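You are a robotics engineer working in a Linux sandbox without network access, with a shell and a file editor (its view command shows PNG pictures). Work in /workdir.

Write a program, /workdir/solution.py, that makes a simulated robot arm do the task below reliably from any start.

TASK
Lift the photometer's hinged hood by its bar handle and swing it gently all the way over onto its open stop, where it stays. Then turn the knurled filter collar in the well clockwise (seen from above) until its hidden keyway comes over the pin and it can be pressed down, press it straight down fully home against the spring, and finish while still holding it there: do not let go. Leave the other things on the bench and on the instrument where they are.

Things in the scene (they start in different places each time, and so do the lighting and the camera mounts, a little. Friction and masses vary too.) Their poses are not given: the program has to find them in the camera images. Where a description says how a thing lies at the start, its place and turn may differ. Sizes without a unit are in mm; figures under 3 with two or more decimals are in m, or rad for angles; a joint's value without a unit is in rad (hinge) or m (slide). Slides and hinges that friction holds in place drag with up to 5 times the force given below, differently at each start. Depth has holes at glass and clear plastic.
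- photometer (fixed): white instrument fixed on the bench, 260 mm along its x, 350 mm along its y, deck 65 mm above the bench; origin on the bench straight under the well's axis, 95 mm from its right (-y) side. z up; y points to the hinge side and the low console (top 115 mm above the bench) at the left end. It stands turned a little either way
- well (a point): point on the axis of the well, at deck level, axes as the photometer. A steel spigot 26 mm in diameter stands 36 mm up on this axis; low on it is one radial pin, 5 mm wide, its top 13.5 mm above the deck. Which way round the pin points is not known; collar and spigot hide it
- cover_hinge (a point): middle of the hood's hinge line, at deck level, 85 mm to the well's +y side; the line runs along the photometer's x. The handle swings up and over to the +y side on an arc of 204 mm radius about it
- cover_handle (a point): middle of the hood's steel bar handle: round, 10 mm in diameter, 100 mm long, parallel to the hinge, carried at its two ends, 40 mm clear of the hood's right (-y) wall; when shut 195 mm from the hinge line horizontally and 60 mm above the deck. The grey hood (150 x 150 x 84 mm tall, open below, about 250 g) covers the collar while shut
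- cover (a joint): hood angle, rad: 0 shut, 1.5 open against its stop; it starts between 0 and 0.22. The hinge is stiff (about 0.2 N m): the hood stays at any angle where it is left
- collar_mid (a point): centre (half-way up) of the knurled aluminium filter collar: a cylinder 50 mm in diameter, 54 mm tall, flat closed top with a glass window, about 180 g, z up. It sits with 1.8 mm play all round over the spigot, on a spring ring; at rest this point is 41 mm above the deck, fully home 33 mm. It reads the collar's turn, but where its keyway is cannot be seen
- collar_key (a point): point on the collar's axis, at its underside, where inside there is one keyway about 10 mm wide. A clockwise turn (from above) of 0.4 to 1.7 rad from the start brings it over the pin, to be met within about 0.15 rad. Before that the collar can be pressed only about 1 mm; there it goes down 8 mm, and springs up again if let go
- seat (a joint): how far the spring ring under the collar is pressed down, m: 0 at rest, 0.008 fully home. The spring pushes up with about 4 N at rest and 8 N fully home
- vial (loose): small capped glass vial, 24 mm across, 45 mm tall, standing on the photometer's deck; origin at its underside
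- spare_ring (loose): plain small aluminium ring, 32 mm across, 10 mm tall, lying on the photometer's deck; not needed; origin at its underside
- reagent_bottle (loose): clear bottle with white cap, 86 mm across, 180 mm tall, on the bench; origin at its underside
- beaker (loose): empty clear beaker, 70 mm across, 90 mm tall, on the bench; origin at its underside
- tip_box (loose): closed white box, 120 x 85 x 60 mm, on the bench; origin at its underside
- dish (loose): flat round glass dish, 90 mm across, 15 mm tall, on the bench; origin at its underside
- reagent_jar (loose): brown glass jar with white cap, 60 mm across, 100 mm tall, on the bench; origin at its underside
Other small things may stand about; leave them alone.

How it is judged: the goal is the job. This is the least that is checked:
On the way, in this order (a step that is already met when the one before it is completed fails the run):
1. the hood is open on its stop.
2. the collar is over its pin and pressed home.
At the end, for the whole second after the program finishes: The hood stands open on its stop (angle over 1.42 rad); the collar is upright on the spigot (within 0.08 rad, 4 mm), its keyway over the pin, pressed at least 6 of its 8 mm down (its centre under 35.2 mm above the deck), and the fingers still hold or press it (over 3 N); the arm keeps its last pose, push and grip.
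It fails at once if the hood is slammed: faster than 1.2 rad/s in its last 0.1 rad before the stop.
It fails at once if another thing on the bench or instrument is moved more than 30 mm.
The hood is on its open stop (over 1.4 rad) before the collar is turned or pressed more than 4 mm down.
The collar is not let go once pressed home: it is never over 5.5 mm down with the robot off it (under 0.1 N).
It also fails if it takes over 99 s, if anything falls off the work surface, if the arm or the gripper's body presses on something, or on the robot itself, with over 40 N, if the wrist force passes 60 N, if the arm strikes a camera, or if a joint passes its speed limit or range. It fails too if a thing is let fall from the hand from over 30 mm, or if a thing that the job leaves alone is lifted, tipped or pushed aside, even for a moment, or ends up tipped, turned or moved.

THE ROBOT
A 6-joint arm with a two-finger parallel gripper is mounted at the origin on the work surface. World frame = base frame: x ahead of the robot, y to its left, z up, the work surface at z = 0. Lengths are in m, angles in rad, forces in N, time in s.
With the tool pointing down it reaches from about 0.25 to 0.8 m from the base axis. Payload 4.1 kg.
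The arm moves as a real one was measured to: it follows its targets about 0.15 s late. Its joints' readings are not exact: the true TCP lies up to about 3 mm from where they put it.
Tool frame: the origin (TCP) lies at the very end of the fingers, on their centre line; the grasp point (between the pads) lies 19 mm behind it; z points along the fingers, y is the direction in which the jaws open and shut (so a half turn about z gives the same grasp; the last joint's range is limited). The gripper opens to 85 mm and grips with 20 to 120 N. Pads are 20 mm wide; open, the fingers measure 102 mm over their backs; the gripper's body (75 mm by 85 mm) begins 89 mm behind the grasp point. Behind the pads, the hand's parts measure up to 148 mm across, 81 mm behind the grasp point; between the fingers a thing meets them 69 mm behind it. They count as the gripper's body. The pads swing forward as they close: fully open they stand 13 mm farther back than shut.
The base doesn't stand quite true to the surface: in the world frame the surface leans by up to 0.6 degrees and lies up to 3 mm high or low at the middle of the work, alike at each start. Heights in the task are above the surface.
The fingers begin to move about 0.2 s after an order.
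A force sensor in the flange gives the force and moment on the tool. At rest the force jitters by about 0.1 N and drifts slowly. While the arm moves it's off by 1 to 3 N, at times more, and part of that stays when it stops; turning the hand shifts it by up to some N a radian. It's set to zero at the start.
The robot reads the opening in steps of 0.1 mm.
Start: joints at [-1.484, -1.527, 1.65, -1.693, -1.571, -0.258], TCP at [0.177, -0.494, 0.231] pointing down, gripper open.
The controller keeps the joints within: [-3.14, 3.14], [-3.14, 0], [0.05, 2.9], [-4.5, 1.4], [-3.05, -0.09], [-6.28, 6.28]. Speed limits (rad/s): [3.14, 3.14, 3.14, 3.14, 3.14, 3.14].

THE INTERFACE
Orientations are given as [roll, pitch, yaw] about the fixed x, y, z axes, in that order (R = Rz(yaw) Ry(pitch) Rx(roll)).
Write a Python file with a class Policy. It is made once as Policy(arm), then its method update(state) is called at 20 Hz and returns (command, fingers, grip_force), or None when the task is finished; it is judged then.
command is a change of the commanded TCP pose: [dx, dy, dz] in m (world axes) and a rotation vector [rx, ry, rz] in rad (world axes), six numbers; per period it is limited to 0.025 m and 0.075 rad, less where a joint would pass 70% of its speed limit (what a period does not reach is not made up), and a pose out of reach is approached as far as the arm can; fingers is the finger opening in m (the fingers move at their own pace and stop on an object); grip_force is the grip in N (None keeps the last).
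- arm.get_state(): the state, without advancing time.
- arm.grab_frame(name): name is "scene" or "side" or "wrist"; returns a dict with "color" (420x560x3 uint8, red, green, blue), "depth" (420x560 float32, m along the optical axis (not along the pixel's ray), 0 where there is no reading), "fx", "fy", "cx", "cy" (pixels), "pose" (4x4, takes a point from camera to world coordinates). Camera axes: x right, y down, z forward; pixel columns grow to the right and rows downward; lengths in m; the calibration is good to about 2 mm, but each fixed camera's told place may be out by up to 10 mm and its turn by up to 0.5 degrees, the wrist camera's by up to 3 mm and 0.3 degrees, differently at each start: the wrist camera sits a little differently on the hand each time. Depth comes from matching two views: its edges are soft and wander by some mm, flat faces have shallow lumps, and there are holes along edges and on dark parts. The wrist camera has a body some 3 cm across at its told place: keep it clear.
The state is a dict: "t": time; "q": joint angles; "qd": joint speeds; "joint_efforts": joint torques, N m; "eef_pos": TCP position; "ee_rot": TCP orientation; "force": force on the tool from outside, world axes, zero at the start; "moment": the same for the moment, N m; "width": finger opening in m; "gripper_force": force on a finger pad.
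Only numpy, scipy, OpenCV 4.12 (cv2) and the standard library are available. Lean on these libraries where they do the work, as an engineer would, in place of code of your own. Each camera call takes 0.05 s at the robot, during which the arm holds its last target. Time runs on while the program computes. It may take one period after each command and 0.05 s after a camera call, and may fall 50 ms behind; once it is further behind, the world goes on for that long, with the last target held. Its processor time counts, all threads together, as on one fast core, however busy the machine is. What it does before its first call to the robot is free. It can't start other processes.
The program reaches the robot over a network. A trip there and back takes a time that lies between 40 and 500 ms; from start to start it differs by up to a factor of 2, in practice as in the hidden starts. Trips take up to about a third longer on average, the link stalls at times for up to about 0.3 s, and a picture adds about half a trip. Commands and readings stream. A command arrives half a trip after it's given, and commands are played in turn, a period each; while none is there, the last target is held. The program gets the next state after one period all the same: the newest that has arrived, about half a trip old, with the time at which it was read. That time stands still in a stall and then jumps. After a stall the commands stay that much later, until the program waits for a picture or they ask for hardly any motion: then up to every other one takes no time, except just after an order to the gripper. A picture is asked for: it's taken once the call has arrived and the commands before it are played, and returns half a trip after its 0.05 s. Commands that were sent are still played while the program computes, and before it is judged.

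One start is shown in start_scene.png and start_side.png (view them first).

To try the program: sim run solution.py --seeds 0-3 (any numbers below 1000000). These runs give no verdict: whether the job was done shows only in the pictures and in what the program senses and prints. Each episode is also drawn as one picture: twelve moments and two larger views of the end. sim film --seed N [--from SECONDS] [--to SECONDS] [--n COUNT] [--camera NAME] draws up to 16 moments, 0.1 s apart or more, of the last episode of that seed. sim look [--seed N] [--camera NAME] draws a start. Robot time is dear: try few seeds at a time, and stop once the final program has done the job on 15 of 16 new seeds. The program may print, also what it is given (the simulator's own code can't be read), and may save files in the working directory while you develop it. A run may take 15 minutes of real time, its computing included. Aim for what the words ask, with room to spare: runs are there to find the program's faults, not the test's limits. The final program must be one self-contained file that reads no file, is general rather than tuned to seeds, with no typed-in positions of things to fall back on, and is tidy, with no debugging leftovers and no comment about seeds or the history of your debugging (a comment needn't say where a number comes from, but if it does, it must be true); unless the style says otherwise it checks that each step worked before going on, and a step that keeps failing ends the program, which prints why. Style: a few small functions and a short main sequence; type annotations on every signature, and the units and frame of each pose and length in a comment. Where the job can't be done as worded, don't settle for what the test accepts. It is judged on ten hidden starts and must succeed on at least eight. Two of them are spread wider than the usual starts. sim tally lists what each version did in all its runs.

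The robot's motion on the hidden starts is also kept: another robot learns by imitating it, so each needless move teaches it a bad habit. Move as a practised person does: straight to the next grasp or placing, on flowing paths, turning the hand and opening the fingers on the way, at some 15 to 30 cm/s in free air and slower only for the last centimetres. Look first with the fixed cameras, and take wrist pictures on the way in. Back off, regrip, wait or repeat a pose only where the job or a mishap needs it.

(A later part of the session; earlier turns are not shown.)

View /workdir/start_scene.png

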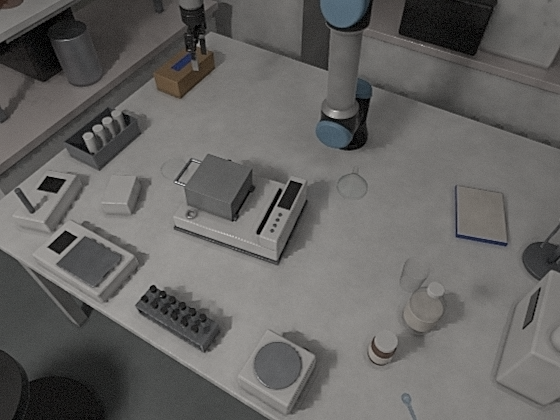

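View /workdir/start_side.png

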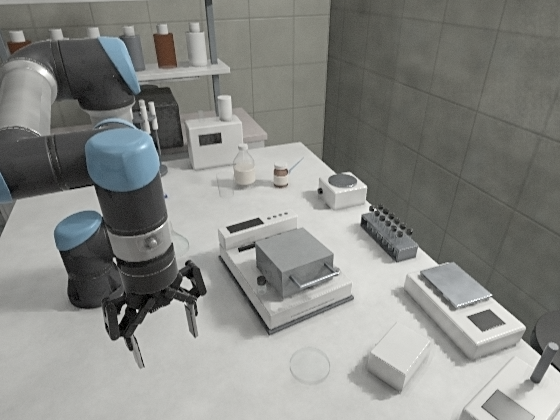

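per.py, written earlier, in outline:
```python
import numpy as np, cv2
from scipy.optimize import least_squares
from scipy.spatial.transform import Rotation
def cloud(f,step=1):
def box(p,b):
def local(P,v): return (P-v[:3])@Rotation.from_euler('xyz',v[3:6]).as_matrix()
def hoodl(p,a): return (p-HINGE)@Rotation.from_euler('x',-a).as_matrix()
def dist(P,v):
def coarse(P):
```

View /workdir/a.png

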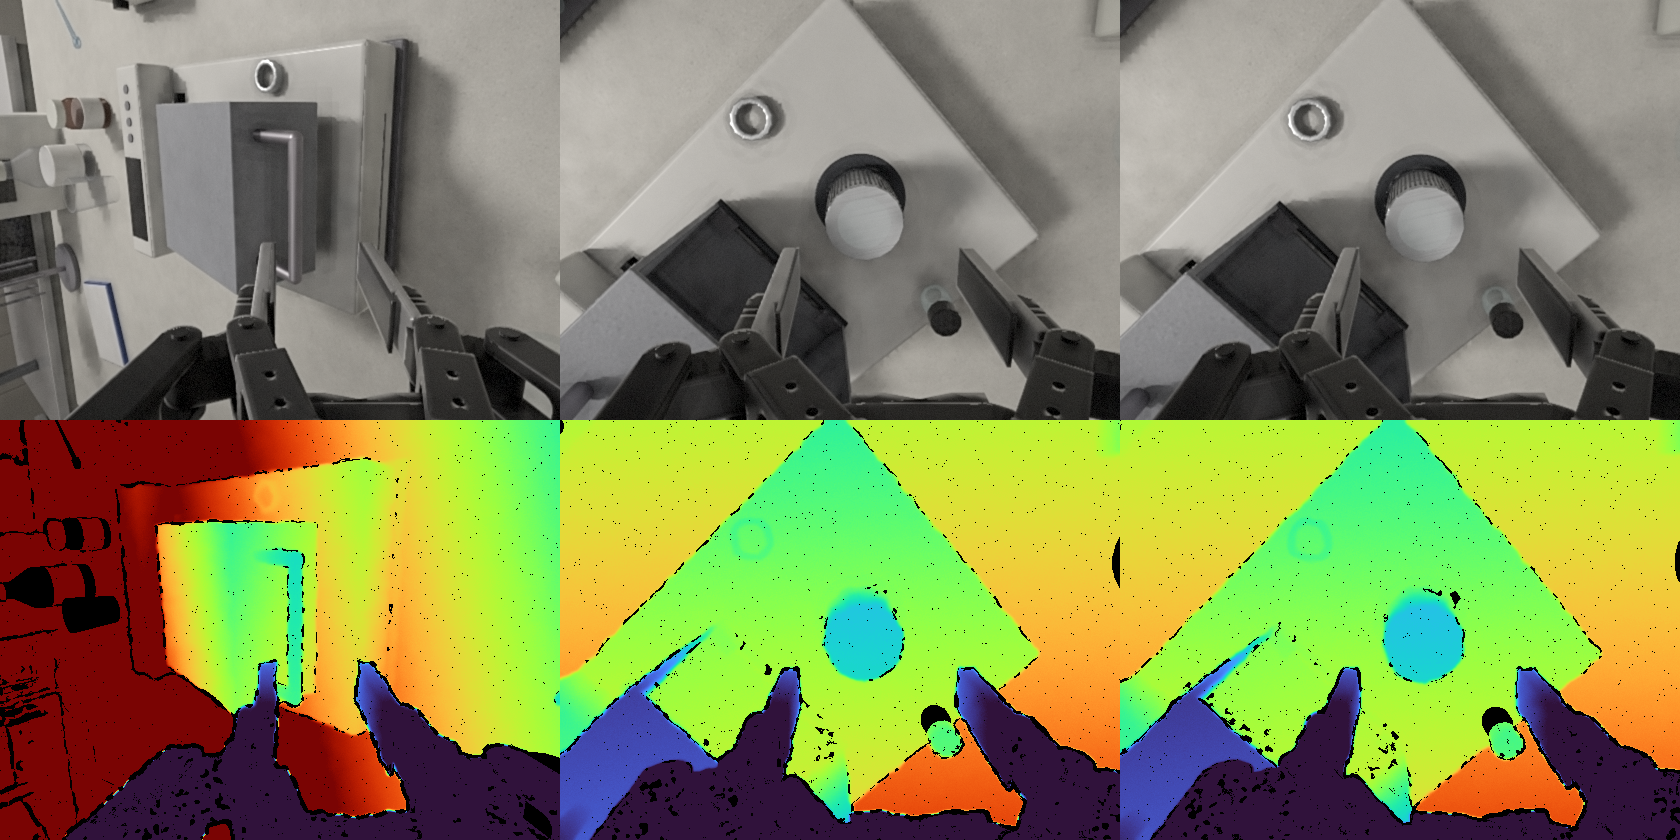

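```bash
cd /workdir; cat > an.py <<'E'
import pickle,numpy as np,cv2
from per import *
R=Rotation
np.set_printoptions(precision=4,suppress=True,linewidth=160)
log,fr,info=pickle.load(open('data/run_0.pkl','rb'));v=info['v']
im=np.zeros((1000,1700,3),'u1')
p=local(cloud(fr[1][0]),v)
q=p[(abs(p[:,0])<.04)&(abs(p[:,1]-.08)<.22)&(p[:,2]<.2)&(p[:,2]>-.01)]
def px(y,z): return (np.array(820-z*4000).astype(int),np.array((y+.14)*4000).astype(int))
for b in (BODY,CONSOLE): cv2.rectangle(im,[int(i) for i in px(*b[0,1:])[::-1]],[int(i) for i in px(*b[1,1:])[::-1]],(0,0,255))
c=HINGE+R.from_euler('x',-v[6]).apply([[0,-.15,0],[0,-.15,.084],[0,0,.084],[0,0,0],[0,-.195,.06]])
cv2.polylines(im,[np.array(px(c[:4,1],c[:4,2])[::-1]).T.astype('i4').copy()],True,(0,0,255));cv2.circle(im,[int(i) for i in px(*c[4,1:])[::-1]],20,(0,0,255))
im[px(q[:,1],q[:,2])]=(0,255,0)
cv2.imwrite('a.png',im[:860])
for f,s in fr[1:]:
    T=np.eye(4);T[:3,:3]=R.from_euler('xyz',s['ee_rot']).as_matrix();T[:3,3]=s['eef_pos']
    print(np.linalg.inv(T)@f['pose'])
    p=local(cloud(f),v);m=(np.hypot(p[:,0],p[:,1])<.04)&(abs(p[:,2]-.133)<.004);print(p[m].mean(0),m.sum())
    m=(np.hypot(p[:,0],p[:,1])<.08)&(np.hypot(p[:,0],p[:,1])>.045)&(abs(p[:,2]-.065)<.004);print(p[m].mean(0),m.sum())
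f=fr[2][0]
a=cv2.resize(f['color'][130:330,190:450,::-1],None,fx=5,fy=5,interpolation=cv2.INTER_CUBIC)
cv2.imwrite('b.png',a)
E
python3 an.py
```

View /workdir/a.png

View /workdir/b.png

```text
Traceback (most recent call last):
  File "/workdir/an.py", line 13, in <module>
    im[px(q[:,1],q[:,2])]=(0,255,0)
    ~~^^^^^^^^^^^^^^^^^^^
IndexError: index 1713 is out of bounds for axis 1 with size 1700
```

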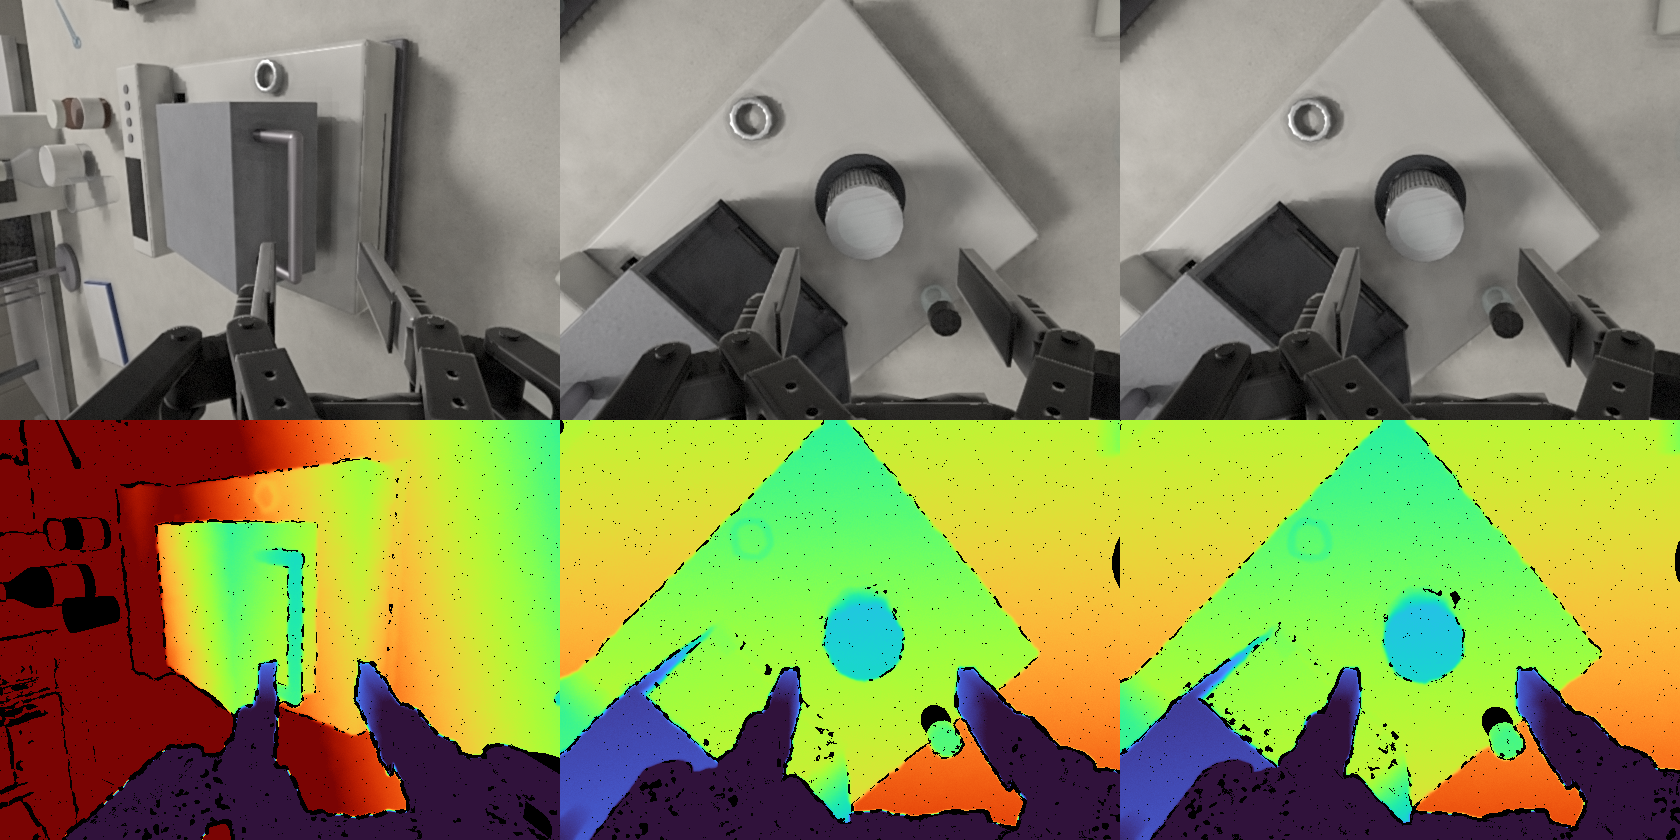

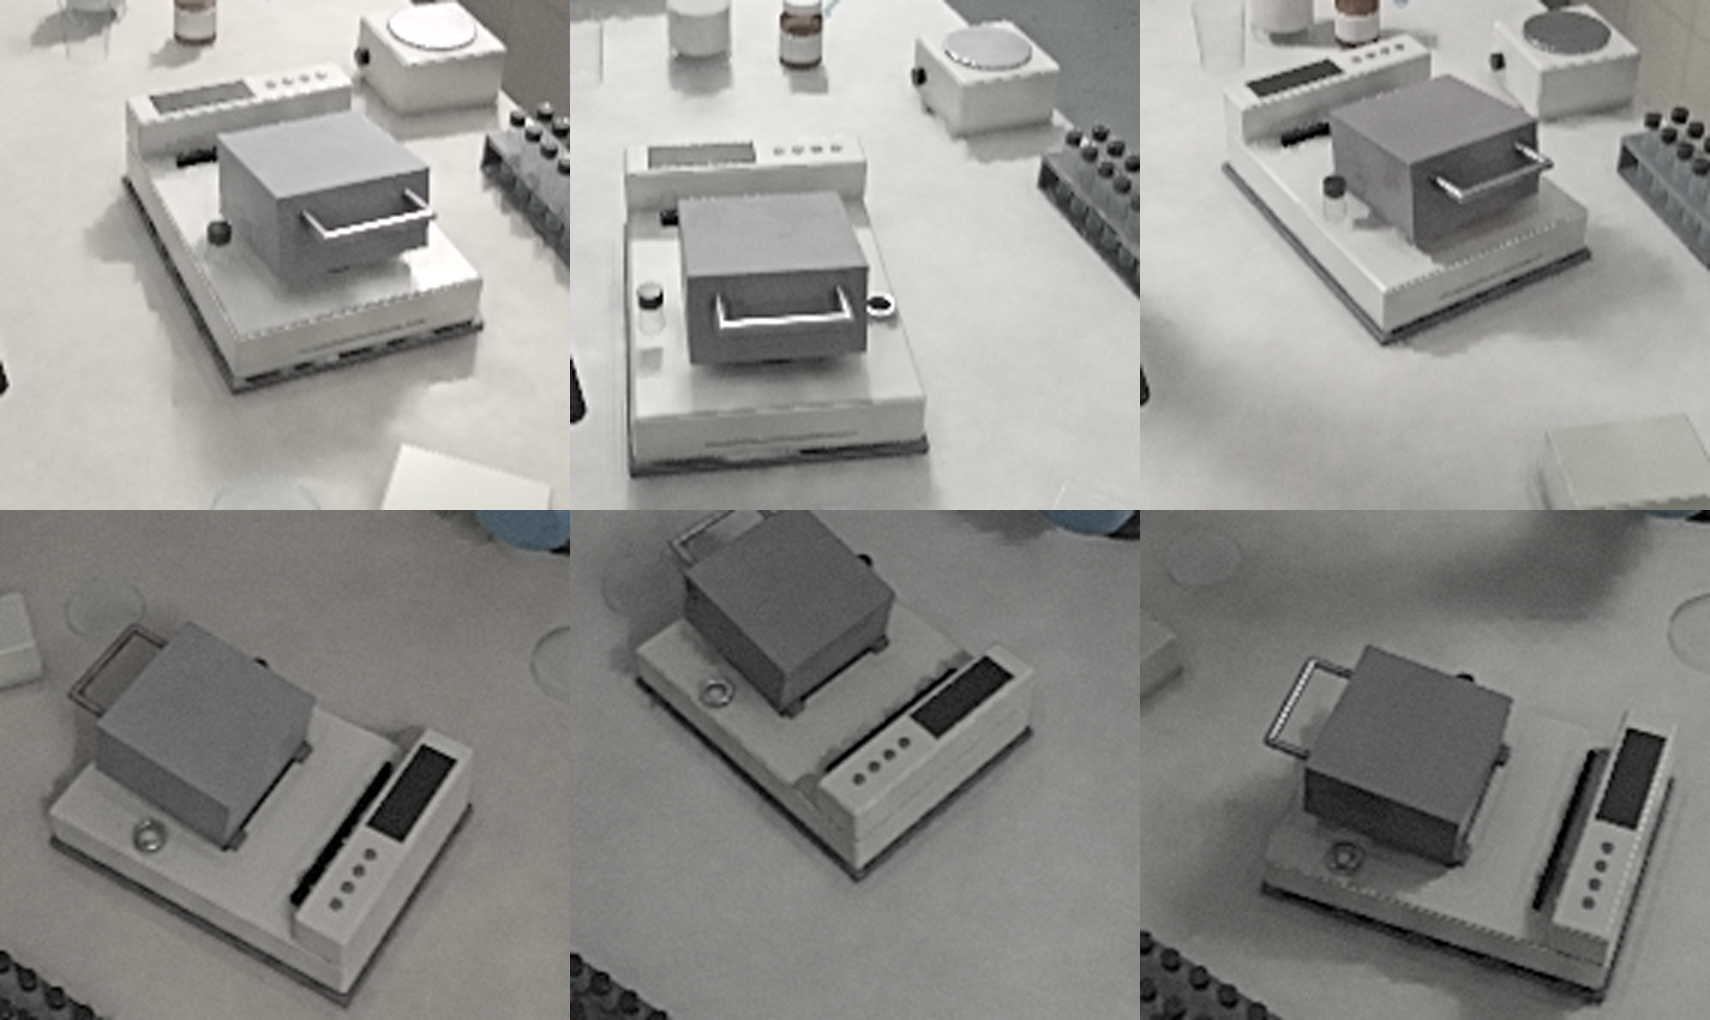

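```bash
cd /workdir; sed -i 's/(1000,1700,3)/(1000,1800,3)/' an.py; python3 an.py
```

View /workdir/a.png

View /workdir/b.png

```text
[[-0.0048 -0.9687 -0.2482  0.0731]
 [ 1.     -0.0054  0.0018 -0.0165]
 [-0.0031 -0.2482  0.9687 -0.1894]
 [ 0.      0.      0.      1.    ]]
[nan nan nan] 0
[ 0.0027 -0.0586  0.0654] 3315
[[ 0.0048 -0.9681 -0.2504  0.0749]
 [ 1.      0.0045  0.0019 -0.0173]
 [-0.0007 -0.2504  0.9682 -0.1916]
 [ 0.      0.      0.      1.    ]]
[ 0.0051 -0.0007  0.1338] 4398
[ 0.0044 -0.0056  0.066 ] 20547
[[ 0.0001 -0.9682 -0.25    0.0751]
 [ 1.      0.      0.0005 -0.0169]
 [-0.0005 -0.25    0.9682 -0.1888]
 [ 0.      0.      0.      1.    ]]
[ 0.0055 -0.0005  0.1339] 4497
[ 0.0044 -0.006   0.066 ] 20844
/workdir/an.py:18: RuntimeWarning: Mean of empty slice.
  p=local(cloud(f),v);m=(np.hypot(p[:,0],p[:,1])<.04)&(abs(p[:,2]-.133)<.004);print(p[m].mean(0),m.sum())
numpy/_core/_methods.py:136: RuntimeWarning: invalid value encountered in divide
  ret = um.true_divide(
```

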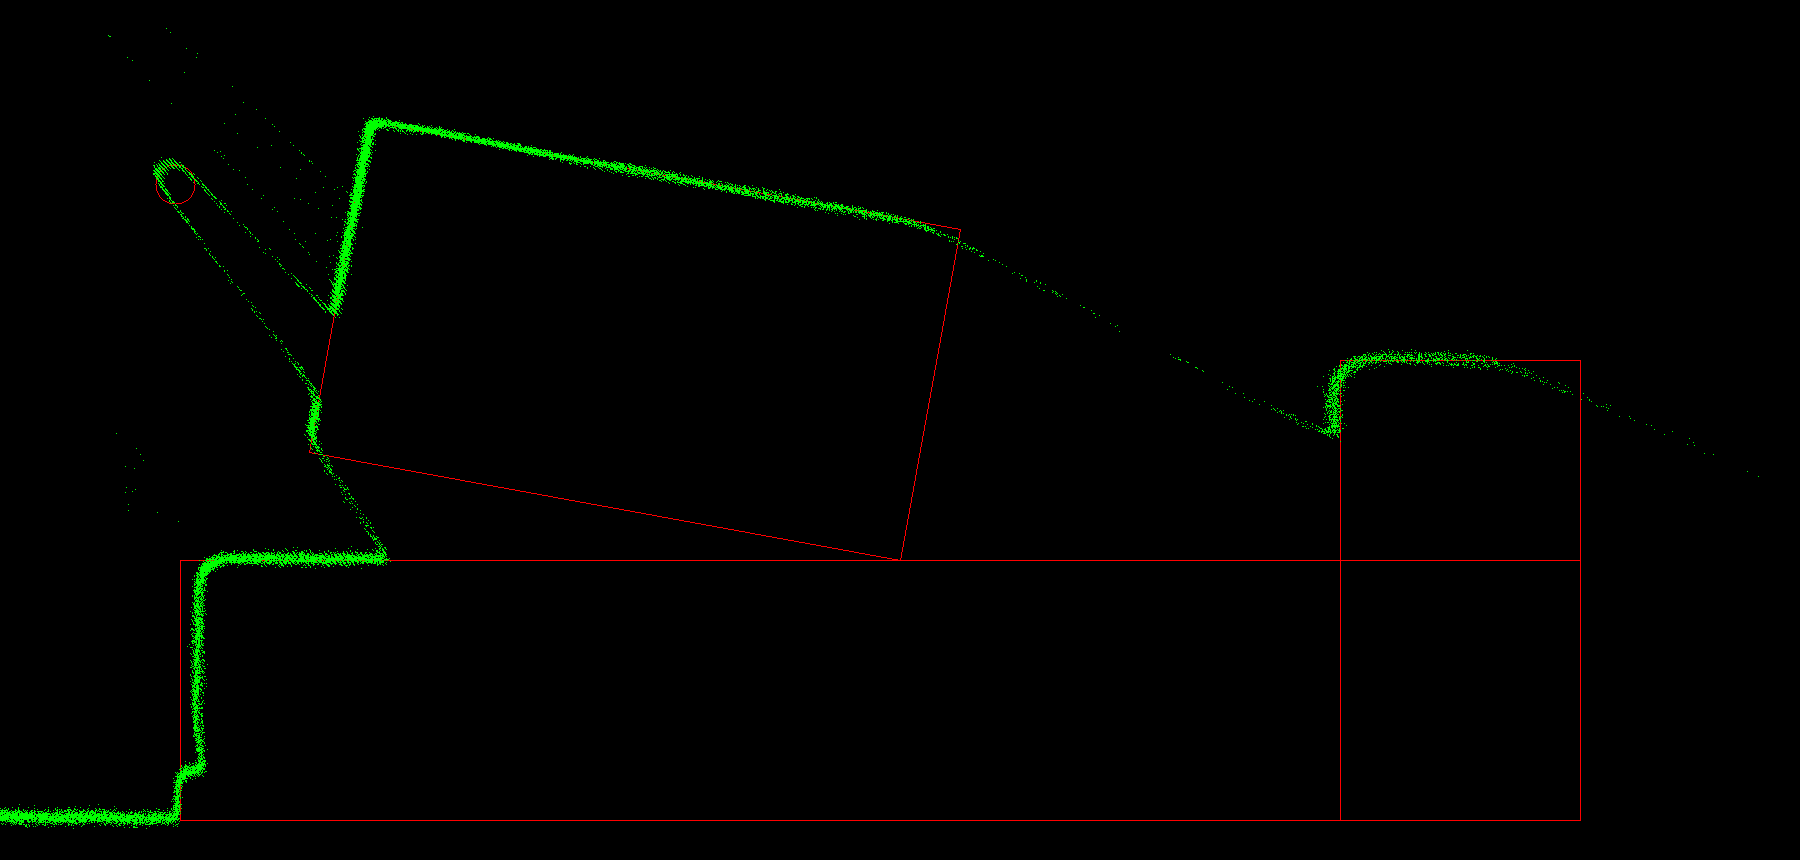

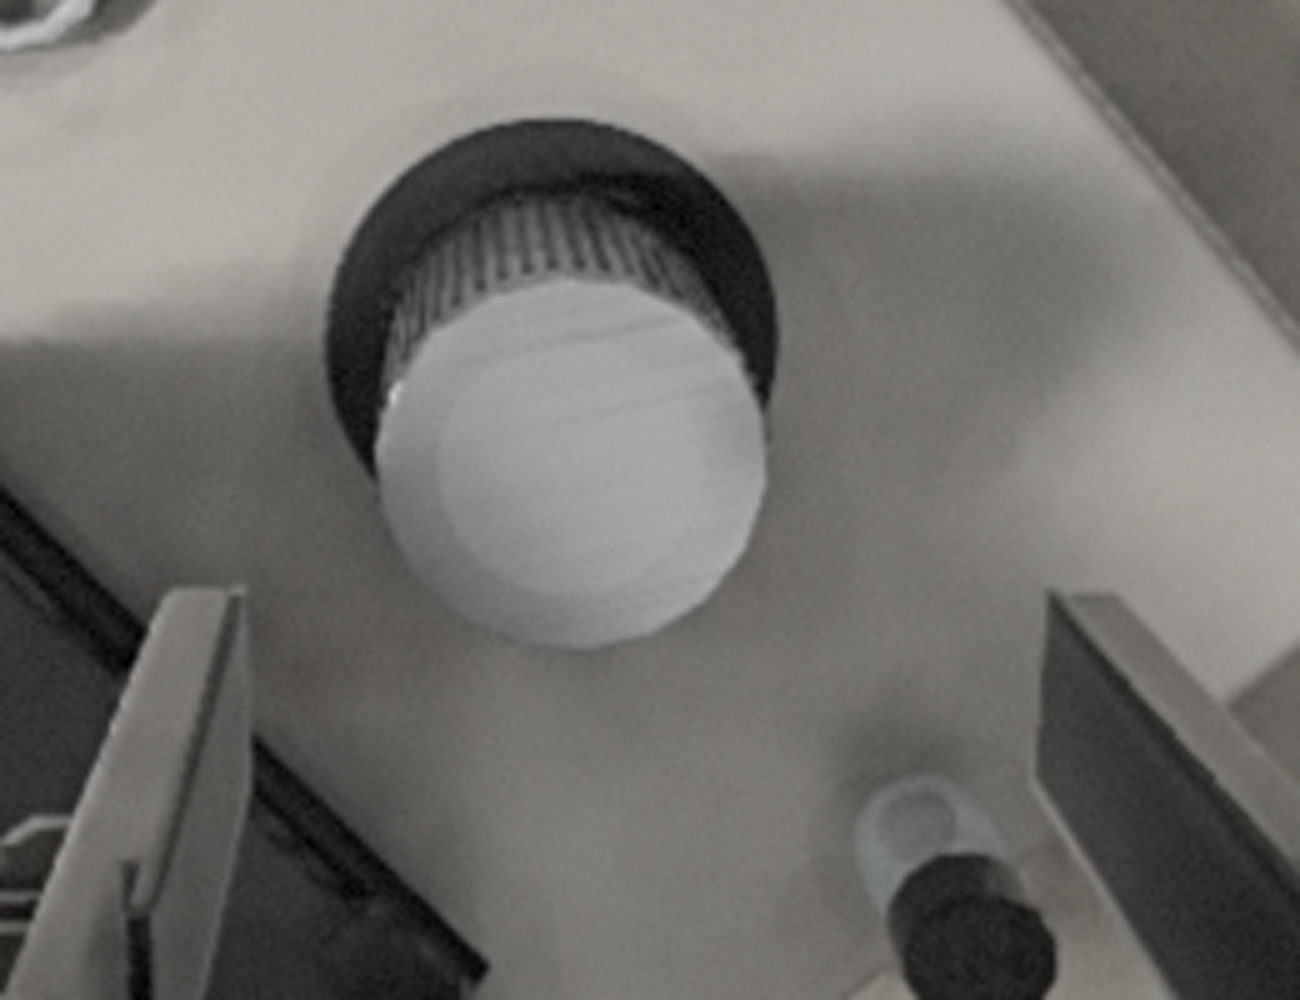

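```bash
cd /workdir; cat > an2.py <<'E'
import pickle,numpy as np,cv2
from per import *
R=Rotation
np.set_printoptions(precision=2,suppress=True,linewidth=160)
L=[]
for k in range(6):
    d=pickle.load(open(f'data/start_{k}.pkl','rb'));L.append((d['wrist'],d['state']))
log,fr,info=pickle.load(open('data/run_0.pkl','rb'));L.append(fr[3])
rows=[]
for f,s in L:
    p=(cloud(f)-s['eef_pos'])@R.from_euler('xyz',s['ee_rot']).as_matrix()*1e3
    p=p[(p[:,2]>-60)&(p[:,2]<10)&(abs(p[:,1])<70)&(abs(p[:,0])<30)]
    im=np.zeros((290,840,3),'u1')
    cv2.line(im,(0,240),(840,240),(0,0,255))
    for y in(-1,1):
        x=int(280+y*s['width']*2000);cv2.line(im,(x,0),(x,290),(0,0,255));cv2.line(im,(700+y*40,0),(700+y*40,290),(0,0,255))
    im[(240+p[:,2]*4).astype(int),(280+p[:,1]*4).astype(int)]=255
    im[(240+p[:,2]*4).astype(int),(700+p[:,0]*4).astype(int)]=255
    rows.append(im)
    o=[]
    for y in(-1,1):
        q=p[(p[:,1]*y>0)&(p[:,2]>-40)&(p[:,2]<-20)]
        xe=np.percentile(q[:,0],90)
        side=q[(q[:,0]>xe-2)];face=q[(q[:,0]<xe-5)&(q[:,0]>xe-15)]
        o+=[np.median(side[:,0]),np.median(side[:,1]),np.median(face[:,1])]
    print(np.array(o),s['width'])
rows.append(rows[0]*0)
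cv2.imwrite('a.png',np.hstack([np.vstack(rows[:4]),np.vstack(rows[4:])]))
cv2.imwrite('b.png',np.vstack([np.hstack([cv2.resize(f['color'][235:305,u:u+50,::-1],None,fx=5,fy=5,interpolation=cv2.INTER_NEAREST) for f,s in L[:6]]) for u in (190,400)]))
E
python3 an2.py
```

View /workdir/a.png

View /workdir/b.png

```text
[ 11.09 -44.86 -42.48  10.21  44.56  42.6 ] 0.085412
[  8.64 -44.   -41.68   8.41  45.77  43.93] 0.085412
[  7.22 -44.57 -41.97   7.3   45.62  44.16] 0.085412
[  8.65 -47.02 -44.49   8.69  42.85  41.32] 0.085412
[ 10.8  -44.68 -42.07  11.04  44.35  42.45] 0.085412
[ 12.03 -44.13 -41.45  11.54  45.55  43.39] 0.085412
[ 10.18 -40.03 -37.02  10.19  39.97  37.89] 0.07493200000000001
```

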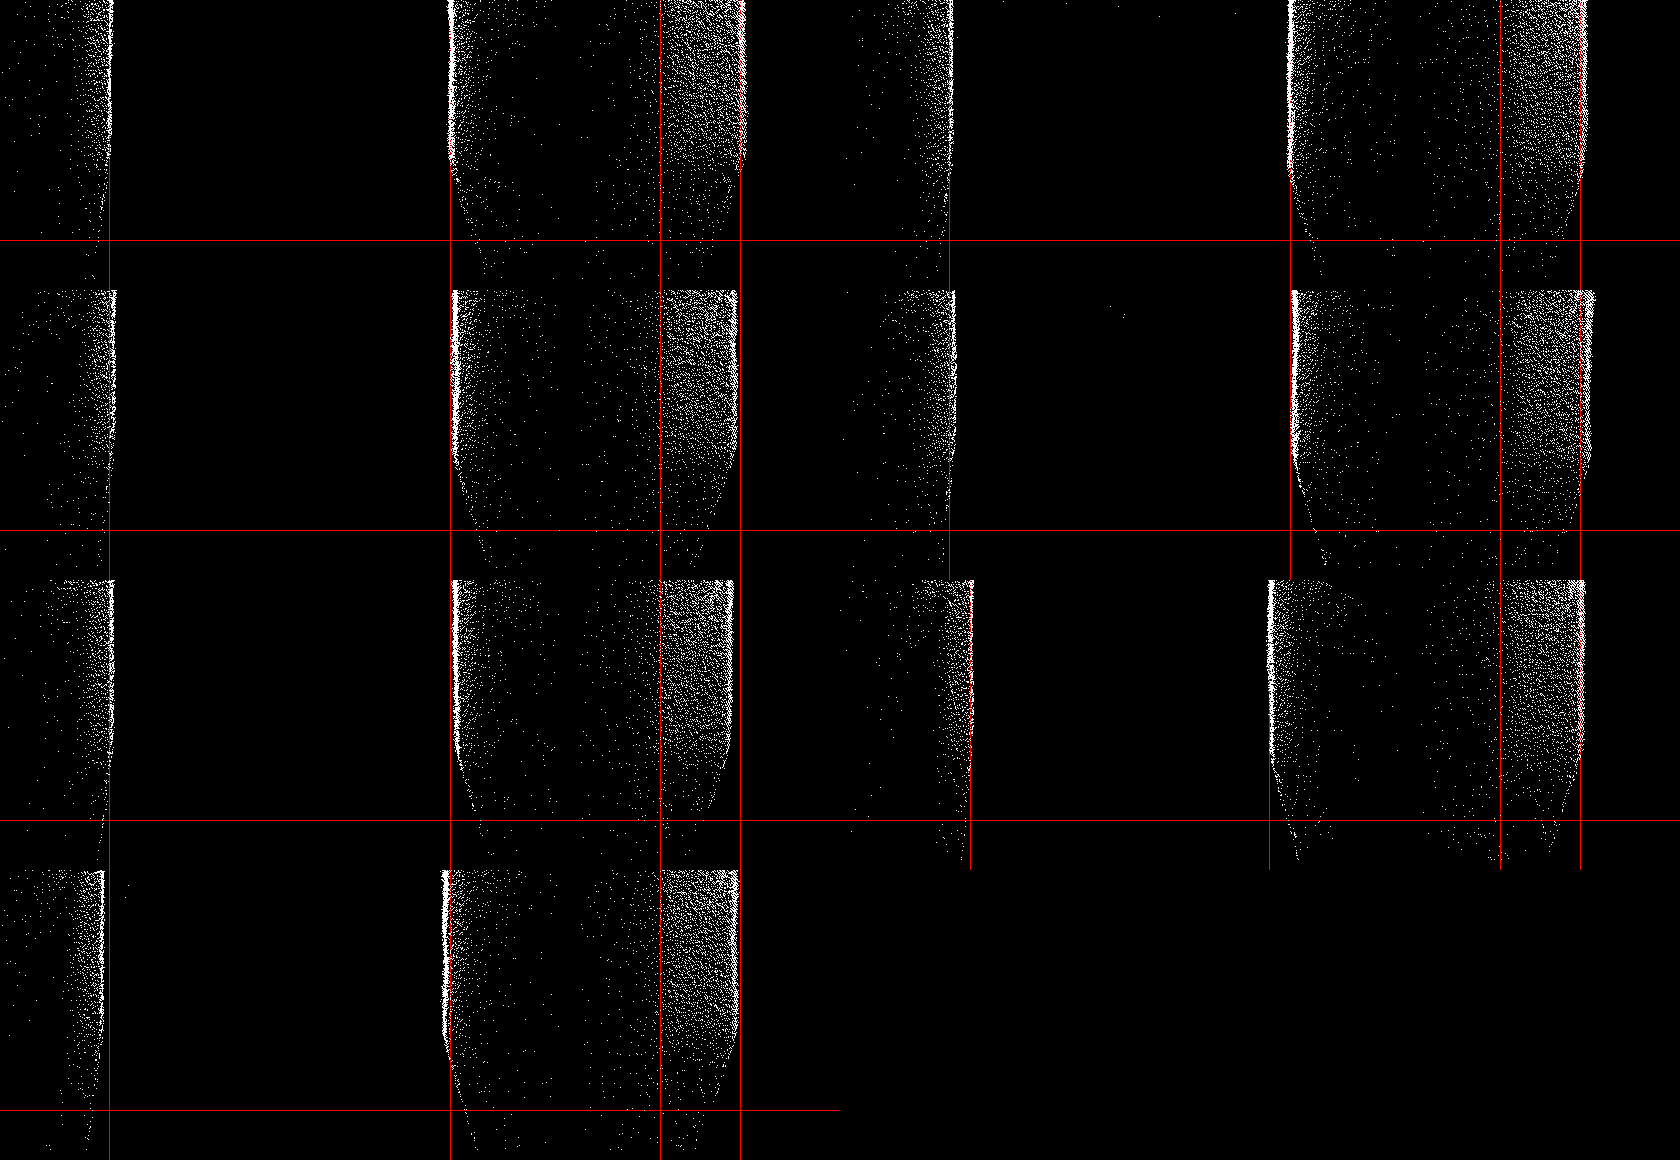

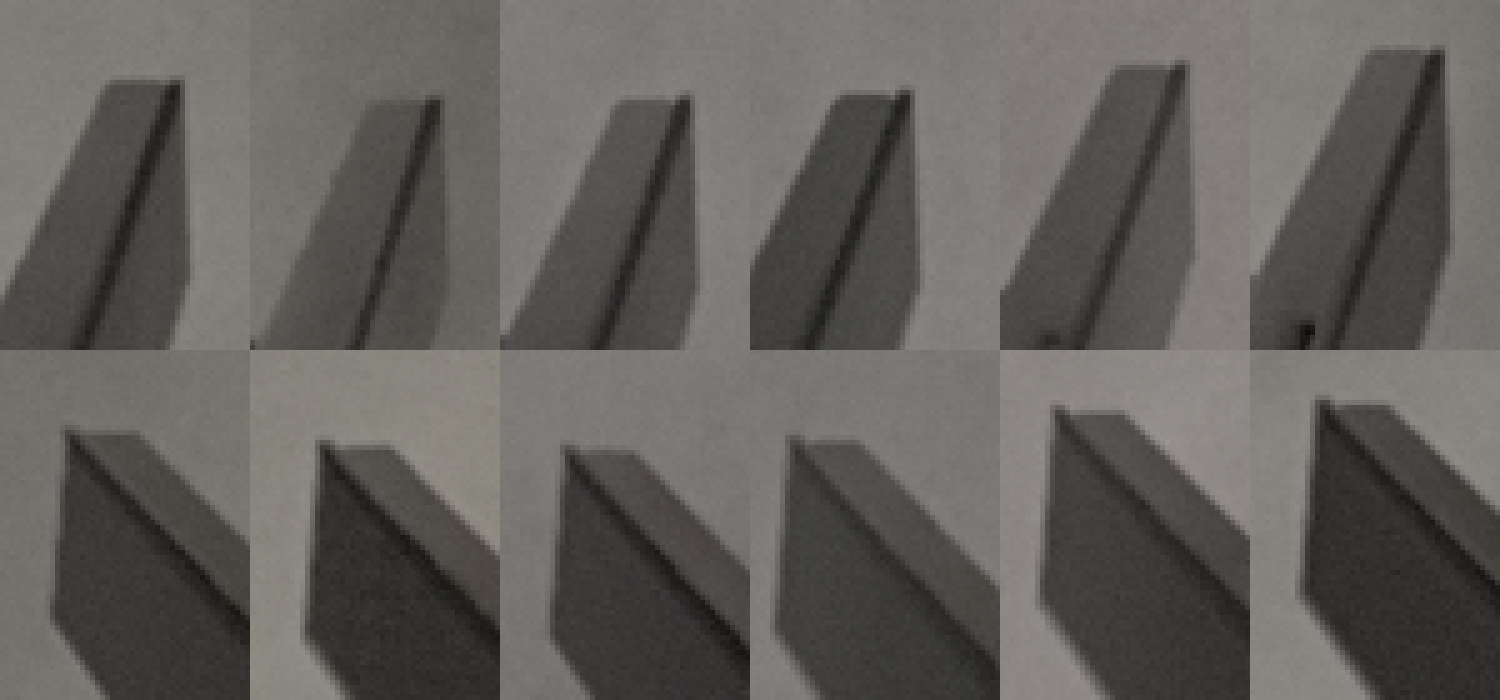

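```bash
cd /workdir; cat > solution.py <<'E'
"""Open the photometer's hood, then turn the filter collar onto its pin and hold it home.

Lengths are in m, angles in rad, forces in N, times in s. Frames:
  world       the robot's base frame
  instrument  origin on the bench under the well, y towards the hinge, z up
  hood        origin in the middle of the hinge line, axes as the instrument's while shut
  tool        origin at the TCP, z along the fingers, y across the jaws, x towards the camera
"""
from typing import Any, Callable, Generator, Iterator, NamedTuple

import cv2
import numpy as np
from scipy.interpolate import BPoly
from scipy.optimize import least_squares
from scipy.spatial.transform import Rotation

PERIOD = 0.05  # s

# Instrument frame, m; a box is its lowest and its highest corner.
DECK = 0.065
BODY = np.array([[-0.126, -0.091, 0.0], [0.126, 0.251, DECK]])
CONSOLE = np.array([[-0.126, 0.195, 0.0], [0.126, 0.251, 0.115]])
HINGE = np.array([0.0, 0.085, DECK])
COLLAR_TOP = np.array([0.0, 0.0, DECK + 0.068])
# Hood frame, m.
HOOD = np.array([[-0.075, -0.150, 0.0], [0.075, 0.0, 0.084]])
BAR = np.array([0.0, -0.195, 0.060])

HOOD_STOP = 1.5  # rad, hood angle
COLLAR_DIAMETER = 0.050  # m
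STROKE = 0.007  # m, from resting on the pin to fully home
KEY_SLACK = 0.15  # rad, from the keyway's edge to its middle
PAD_HALF_WIDTH = 0.010  # m, along tool x
GRASP_POINT = 0.019  # m behind the TCP

BAR_OPEN, BAR_HELD, COLLAR_OPEN = 0.040, 0.012, 0.070  # m, finger openings
HAND_TILT = 0.85  # rad from upright, about instrument x, at the shut hood's bar
COLLAR_YAW = -0.8  # rad about instrument z; keeps the camera off the hood for the whole turn
COLLAR_DEPTH = 0.030  # m, TCP below the collar's top
GRIP = 40.0  # N
PUSH = 13.0  # N, down on the collar
UP = np.array([0.0, 0.0, 1.0])


class Pose(NamedTuple):
    """Where a frame is: origin (m) and orientation, in the world frame."""
    pos: np.ndarray
    rot: Rotation

    def to_world(self, points: np.ndarray) -> np.ndarray:
        return self.pos + points @ self.rot.as_matrix().T

    def to_local(self, points: np.ndarray) -> np.ndarray:
        return (points - self.pos) @ self.rot.as_matrix()


class StepFailed(Exception):
    """A step's check did not pass; the message says why."""


Motion = Generator[Pose, None, Any]  # yields one TCP target per period


# ---------------------------------------------------------------- seeing

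def cloud(frame: dict, step: int) -> np.ndarray:
    """Points (m, world) of every step-th pixel that has a depth."""
    z = frame["depth"][::step, ::step]
    v, u = np.indices(z.shape) * step
    points = np.dstack([(u - frame["cx"]) / frame["fx"] * z, (v - frame["cy"]) / frame["fy"] * z, z])
    return points[z > 0] @ frame["pose"][:3, :3].T + frame["pose"][:3, 3]


def box_distance(points: np.ndarray, box: np.ndarray) -> np.ndarray:
    """Signed distance (m) from a box of points given in the box's frame."""
    d = np.abs(points - box.mean(axis=0)) - (box[1] - box[0]) / 2
    return np.linalg.norm(np.maximum(d, 0), axis=1) + np.minimum(d.max(axis=1), 0)


def hood_frame(base: Pose, angle: float) -> Pose:
    """The hood's frame (world) at a hood angle, on an instrument standing at base (world)."""
    return Pose(base.to_world(HINGE), base.rot * Rotation.from_euler("x", -angle))


def model_distance(points: np.ndarray, base: Pose, angle: float) -> np.ndarray:
    """Signed distance (m) of world points from the instrument with its hood."""
    local, hood = base.to_local(points), hood_frame(base, angle).to_local(points)
    return np.min([box_distance(local, BODY), box_distance(local, CONSOLE), box_distance(hood, HOOD)], axis=0)


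def match_instrument(points: np.ndarray) -> Pose:
    """Rough instrument pose (world): match its plan against a height map of the bench."""
    cell, corner, shape = 0.01, np.array([-0.1, -0.8]), (130, 160)  # m, m (world x, y), cells
    index = np.floor((points[:, :2] - corner) / cell).astype(int)
    keep = ((index >= 0) & (index < shape)).all(axis=1) & (points[:, 2] < 0.2)
    height = np.full(shape, -1.0)
    np.maximum.at(height, tuple(index[keep].T), points[keep, 2])
    bands = [(-0.03, 0.03), (0.045, 0.09), (0.095, 0.135), (0.135, 0.2)]  # m: bench, deck, console, hood
    layers = np.dstack([(height > low) & (height <= high) for low, high in bands]).astype(np.float32)
    half, middle = 27, BODY.mean(axis=0) * [1, 1, 0]  # template: cells each way, centre (m, instrument)
    grid = np.insert((np.indices((2 * half + 1,) * 2).transpose(1, 2, 0) - half) * cell, 2, 0, axis=2)
    matches = []
    for yaw in np.linspace(-0.9, 0.9, 19):
        rot = Rotation.from_euler("z", yaw)
        x, y, _ = (grid @ rot.as_matrix() + middle).transpose(2, 0, 1)
        outside = np.max([np.abs(x) - BODY[1, 0], BODY[0, 1] - y, y - BODY[1, 1]], axis=0)
        body, rim = outside <= 0, (outside > 0) & (outside < 0.03)
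        hood = (np.abs(x) < HOOD[1, 0]) & (y < HINGE[1]) & (y > HINGE[1] + HOOD[0, 1])
        console = body & (y > CONSOLE[0, 1])
        plan = np.dstack([1.0 * rim - body, body & ~hood & ~console, console, hood]).astype(np.float32)
        _, score, _, (col, row) = cv2.minMaxLoc(cv2.matchTemplate(layers, plan, cv2.TM_CCORR))
        centre = np.append(corner + (np.array([row, col]) + half + 0.5) * cell, 0.0)
        matches.append((score, Pose(centre - rot.apply(middle), rot)))
    return max(matches, key=lambda match: match[0])[1]


def fit_instrument(points: np.ndarray, base: Pose, gates: tuple[float, ...]) -> tuple[Pose, float]:
    """Instrument pose (world) and hood angle, fitted to the points within each gate (m) in turn."""
    def unpack(v: np.ndarray) -> tuple[Pose, float]:
        return Pose(v[:3], Rotation.from_euler("xyz", v[3:6])), v[6]

    def residuals(v: np.ndarray, near: np.ndarray) -> np.ndarray:
        return np.append(model_distance(near, *unpack(v)), 0.5 * v[3:5])  # held roughly level

    local = base.to_local(points)
    points = points[(box_distance(local * [1, 1, 0], BODY) < 0.04) & (local[:, 2] > 0.025)]
    angle = max(np.arange(0.0, HOOD_STOP, 0.1),
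                key=lambda a: np.sum(np.abs(model_distance(points[::4], base, a)) < 0.01))
    v = np.r_[base.pos, base.rot.as_euler("xyz"), angle]
    for gate in gates:
        near = points[np.abs(model_distance(points, *unpack(v))) < gate]
        if len(near) < 500:
            raise StepFailed("too little of the photometer is in view")
        v = least_squares(residuals, v, args=(near[::len(near) // 1200 + 1],), loss="soft_l1",
                          f_scale=gate / 6, x_scale=[1, 1, 1, 7, 7, 7, 7], max_nfev=10, ftol=1e-3).x
    base, angle = unpack(v)
    if np.sum(np.abs(box_distance(hood_frame(base, angle).to_local(near), HOOD)) < gates[-1]) < 150:
        raise StepFailed("what was found does not have the photometer's hood")
    return base, angle


def camera_error(points: np.ndarray, tool: Pose, opening: float) -> np.ndarray:
    """How far (m, world) a wrist picture puts the fingers off the tool's axis; zero if unseen."""
    x, y, z = tool.to_local(points).T
    edges, faces = [], []
    for side in (-1, 1):
        pad = (np.abs(side * y - opening / 2) < 0.012) & (np.abs(x) < 0.02) & (z > -0.04) & (z < -0.02)
        if pad.sum() < 50:
            return np.zeros(3)
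        edge = np.percentile(x[pad], 85)  # the pad's narrow face, towards the camera
        edges.append(edge - PAD_HALF_WIDTH)
        inner = side * y[pad & (x > edge - 0.015)]
        faces.append(side * np.percentile(inner, 15))
    return tool.rot.apply([np.mean(edges), np.mean(faces), 0.0])


def find_collar(points: np.ndarray, base: Pose) -> np.ndarray:
    """Middle of the collar's top (m, world) in a picture from above."""
    local = base.to_local(points)
    off = local - COLLAR_TOP
    top = local[(np.hypot(off[:, 0], off[:, 1]) < 0.045) & (np.abs(off[:, 2]) < 0.01)]
    if len(top) < 1000:
        raise StepFailed("the collar is not in view in the well")
    level = np.median(top[:, 2])
    top = top[np.abs(top[:, 2] - level) < 0.002]
    outline = cv2.convexHull((top[:, :2] * 1000).astype(np.float32))  # mm
    moments = cv2.moments(outline)
    diameter = 2 * np.sqrt(moments["m00"] / np.pi) / 1000
    if abs(diameter - COLLAR_DIAMETER) > 0.007:
        raise StepFailed(f"what stands in the well is {diameter * 1000:.0f} mm across")
    return base.to_world(np.append(np.array([moments["m10"], moments["m01"]]) / moments["m00"] / 1000, level))


# ---------------------------------------------------------------- moving

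def eased(duration: float) -> np.ndarray:
    """Progress from 0 to 1, one value per period, starting and ending at rest."""
    s = np.linspace(0, 1, int(np.ceil(duration / PERIOD)) + 1)[1:]
    return 0.5 - 0.5 * np.cos(np.pi * s)


def bar_pose(base: Pose, angle: float, standoff: float = 0.0) -> Pose:
    """TCP pose (world) that has the bar between the pads, or standoff (m) short of that.

    The fingers point roughly at the hinge, so a misjudged arc only slides the bar along the pads.
    """
    rot = base.rot * Rotation.from_euler("x", np.pi + HAND_TILT * (1 - angle / HOOD_STOP))
    return Pose(hood_frame(base, angle).to_world(BAR) + rot.apply(UP) * (GRASP_POINT - standoff), rot)


class Policy:
    def __init__(self, arm: Any) -> None:
        self.arm = arm
        self.state: dict = {}
        self.target: Pose | None = None  # commanded TCP pose, world
        self.opening = BAR_OPEN  # m
        self.tare = np.zeros(3)  # N, world: the force reading with nothing touched
        self.job = self.main()

    def update(self, state: dict) -> tuple[np.ndarray, float, float] | None:
        self.state = state
        if self.target is None:
            self.target = self.reading()
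        try:
            goal = next(self.job)
        except StopIteration:
            return None
        except StepFailed as failure:
            print(f"Giving up: {failure}")
            return None
        command = np.r_[goal.pos - self.target.pos, (goal.rot * self.target.rot.inv()).as_rotvec()]
        self.target = goal
        return command, self.opening, GRIP

    def reading(self) -> Pose:
        """The newest TCP pose read from the arm (world)."""
        return Pose(np.array(self.state["eef_pos"]), Rotation.from_euler("xyz", self.state["ee_rot"]))

    def force(self) -> np.ndarray:
        """Contact force on the tool (N, world)."""
        return self.state["force"] - self.tare

    def move(self, goal: Pose, duration: float, via: tuple[np.ndarray, ...] = ()) -> Motion:
        """Move to a TCP pose (world) on a Bezier curve shaped by the via points (m, world)."""
        start = self.target
        curve = BPoly(np.array([start.pos, *via, goal.pos])[:, None], [0, 1])
        turn = (goal.rot * start.rot.inv()).as_rotvec()
        for s in eased(duration):
            yield Pose(curve(s), Rotation.from_rotvec(s * turn) * start.rot)

    def wrist_cloud(self, step: int) -> Motion:
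        """Take a wrist picture; returns its points (m, world), corrected by the fingers in it."""
        for _ in range(2):  # the arm trails its target
            yield self.target
        frame = self.arm.grab_frame("wrist")
        return cloud(frame, step) - camera_error(cloud(frame, 2), self.target, self.opening)

    def locate(self, camera: str) -> tuple[Pose, float]:
        points = cloud(self.arm.grab_frame(camera), 2)
        base, angle = fit_instrument(points, match_instrument(points), (0.025, 0.008))
        return Pose(base.pos, Rotation.from_euler("z", base.rot.as_euler("xyz")[2])), angle

    def take_bar(self, base: Pose, angle: float) -> Motion:
        view = bar_pose(base, angle, 0.09)
        yield from self.move(view, max(1.5, np.linalg.norm(view.pos - self.target.pos) / 0.21))
        points = yield from self.wrist_cloud(4)
        base, angle = fit_instrument(points, base, (0.025, 0.008, 0.004))
        self.tare = np.array(self.state["force"])
        yield from self.move(bar_pose(base, angle), 0.8)
        self.opening = BAR_HELD
        for _ in range(3):
            yield self.target
        return base, angle

    def swing_hood(self, base: Pose, start: float) -> Motion:
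        near = HOOD_STOP - 0.015
        ahead = hood_frame(base, HOOD_STOP).rot.apply(np.cross(BAR, [1, 0, 0]) / np.linalg.norm(BAR))
        drag = []
        for s in eased(2.2):
            drag.append(-self.force() @ ahead)
            yield bar_pose(base, start + s * (near - start))
        angle = near
        while -self.force() @ ahead < np.median(drag[-8:]) + 4.0:
            if angle > HOOD_STOP + 0.08:
                raise StepFailed("the hood's stop was not felt")
            if (self.target.pos - self.reading().pos) @ ahead < 0.003:
                angle += 0.0015
            drag.append(-self.force() @ ahead)
            yield bar_pose(base, angle)
        print("stop", angle)

    def take_collar(self, base: Pose) -> Motion:
        rot = base.rot * Rotation.from_euler("xz", [np.pi, COLLAR_YAW])
        top = base.to_world(COLLAR_TOP)
        self.opening = COLLAR_OPEN
        yield self.target
        yield self.target
        yield from self.move(Pose(top + 0.04 * UP, rot), 1.6, (self.target.pos + 0.075 * UP, top + 0.18 * UP))
        top = find_collar((yield from self.wrist_cloud(1)), base)
        print("collar", base.to_local(top))
        yield from self.move(Pose(top + rot.apply(UP) * COLLAR_DEPTH, rot), 0.8)
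        self.opening = 0.0
        free = []
        for _ in range(40):
            if self.state["width"] > COLLAR_DIAMETER + 0.008:
                free.append(self.state["force"])
            if self.state["gripper_force"] > GRIP / 2:
                break
            yield self.target
        self.tare = np.mean(free[-4:], axis=0)
        if abs(self.state["width"] - COLLAR_DIAMETER) > 0.005:
            raise StepFailed("the fingers did not close on the collar")

    def comply(self, down: float, turn: float) -> Pose:
        force = self.force()
        side = force[:2] * max(0.0, 1 - 2.0 / max(np.linalg.norm(force[:2]), 1e-9))
        shift = np.append(side * 1.0e-4 * PERIOD, -down)
        return Pose(self.target.pos + shift, self.target.rot * Rotation.from_euler("z", turn))

    def find_key(self) -> Motion:
        while self.force()[2] < PUSH - 4:
            yield self.comply(0.00004, 0.0)
        for _ in range(20):
            yield self.comply(0.0, 0.0)
        start = self.target.rot
        turned = 0.0
        level = self.force()[2]
        while self.force()[2] > 0.5 * level and turned < 2.0:
            turned += 0.015
            yield self.comply(0.0, 0.015)
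        print("key", (start.inv() * self.reading().rot).as_rotvec()[2], turned)
        for _ in range(15):
            yield self.comply(0.0, 0.0)

    def press_home(self) -> Motion:
        for _ in range(20):
            yield self.comply(0.0003, 0.0)
        while self.force()[2] < PUSH:
            yield self.comply(0.00004, 0.0)
        for _ in range(20):
            yield self.comply(0.0, 0.0)

    def main(self) -> Motion:
        base, angle = self.locate("scene")
        base, angle = yield from self.take_bar(base, angle)
        print("base", base.pos, base.rot.as_euler("xyz"), angle)
        yield from self.swing_hood(base, angle)
        yield from self.take_collar(base)
        yield from self.find_key()
        yield from self.press_home()
E
cat > tail.py <<'E'

import pickle, os
np.set_printoptions(precision=4,suppress=True)
_P=Policy
class _Arm:
    def __init__(s,a): s.a=a;s.fr=[];s.pol=None
    def grab_frame(s,n):
        f=s.a.grab_frame(n);s.fr.append((f,dict(cp=s.pol.target.pos,cr=s.pol.target.rot.as_matrix(),w=s.pol.opening)));return f
    def get_state(s): return s.a.get_state()
class Policy(_P):
    def __init__(s,arm):
        a=_Arm(arm);a.pol=s;super().__init__(a);s.log=[]
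    def update(s,st):
        r=super().update(st)
        if r is None:
            k=0
            while True:
                try: fd=os.open('data/run_%d.pkl'%k,os.O_CREAT|os.O_EXCL|os.O_WRONLY);break
                except FileExistsError: k+=1
            with os.fdopen(fd,'wb') as f: pickle.dump((s.log,s.arm.fr,{}),f)
            print('log',k,'t',st['t'],'F',s.force(),'w',st['width']);return None
        g=s.job;names=[]
        while g is not None and hasattr(g,'gi_code'): names.append(g.gi_code.co_name);g=g.gi_yieldfrom
        names=[n for n in names if n not in('main','attempt','move')]
        s.log.append(dict(st,force=st['force']-s.tare,cp=s.target.pos.copy(),cr=s.target.rot.as_matrix(),tag=names[0] if names else '',cw=s.opening))
        return r
E
cat > an3.py <<'E'
import pickle,numpy as np,cv2,time
from solution import *
np.set_printoptions(precision=4,suppress=True,linewidth=160)
for k in range(6):
    d=pickle.load(open(f'data/start_{k}.pkl','rb'));s=d['state'];T=Pose(s['eef_pos'],Rotation.from_euler('xyz',s['ee_rot']))
    print(T.rot.inv().apply(camera_error(cloud(d['wrist'],2),T,.085))*1e3)
    for n in('scene','side'):
        t=time.time();P=cloud(d[n],2);b,a=fit_instrument(P,match_instrument(P),(.025,.008));print('    ',b.pos,b.rot.as_euler('xyz'),round(a,3),round(time.time()-t,3))
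log,fr,info=pickle.load(open('data/run_0.pkl','rb'));v=info['v']
b=Pose(v[:3],Rotation.from_euler('xyz',v[3:6]))
for f,s in fr[1:]:
    T=Pose(s['eef_pos'],Rotation.from_euler('xyz',s['ee_rot']));print(T.rot.inv().apply(camera_error(cloud(f,2),T,s['width']))*1e3)
b,a=fit_instrument(cloud(fr[1][0],4),b,(.025,.008,.004));print(b.pos,b.rot.as_euler('xyz'),a)
for f,s in fr[2:]: print(b.to_local(find_collar(cloud(f,1),b)))
E
OMP_NUM_THREADS=1 python3 an3.py
```

```text
[ 0.6611 -0.0139  0.    ]
     [ 0.5916 -0.1286  0.0012] [-0.0071  0.0136  0.036 ] 0.164 0.086
     [ 0.5962 -0.1281 -0.0041] [-0.0145  0.0013  0.0388] 0.172 0.079
[-1.3902  1.1151  0.    ]
     [ 0.4436 -0.0138  0.0057] [-0.0017  0.01   -0.2505] 0.117 0.087
     [ 0.4473 -0.0199 -0.0008] [-0.0051  0.0102 -0.2399] 0.112 0.082
[-2.6743  1.0057 -0.    ]
     [ 0.446  -0.1755 -0.0031] [ 0.0117 -0.0006 -0.202 ] 0.213 0.078
     [ 0.464  -0.1819  0.0054] [ 0.0008  0.0088 -0.2086] 0.2 0.083
[-1.205  -1.7113 -0.    ]
     [ 0.6083 -0.0418 -0.0063] [0.0047 0.0012 0.2228] 0.134 0.085
     [ 0.6028 -0.0491 -0.0034] [-0.0013 -0.009   0.223 ] 0.119 0.078
[0.9125 0.1269 0.    ]
     [ 0.6226 -0.1598  0.0079] [-0.0033  0.0074 -0.2022] 0.151 0.082
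     [ 0.6319 -0.1557 -0.0072] [ 0.0026  0.0106 -0.2121] 0.153 0.084
[ 1.7774  0.9887 -0.    ]
     [0.449  0.1092 0.0078] [ 0.0029  0.0004 -0.1069] 0.095 0.09
     [0.4458 0.1183 0.0071] [ 0.0119 -0.0034 -0.1059] 0.103 0.081
[-1.5925 -0.3336  0.    ]
[ 0.3776  0.2095 -0.    ]
[ 0.2948  0.4172 -0.    ]
[ 0.5895 -0.1277  0.0048] [0.0004 0.0065 0.0537] 0.1801065036101936
[0.002  0.0001 0.1339]
[0.0023 0.0002 0.1339]
```

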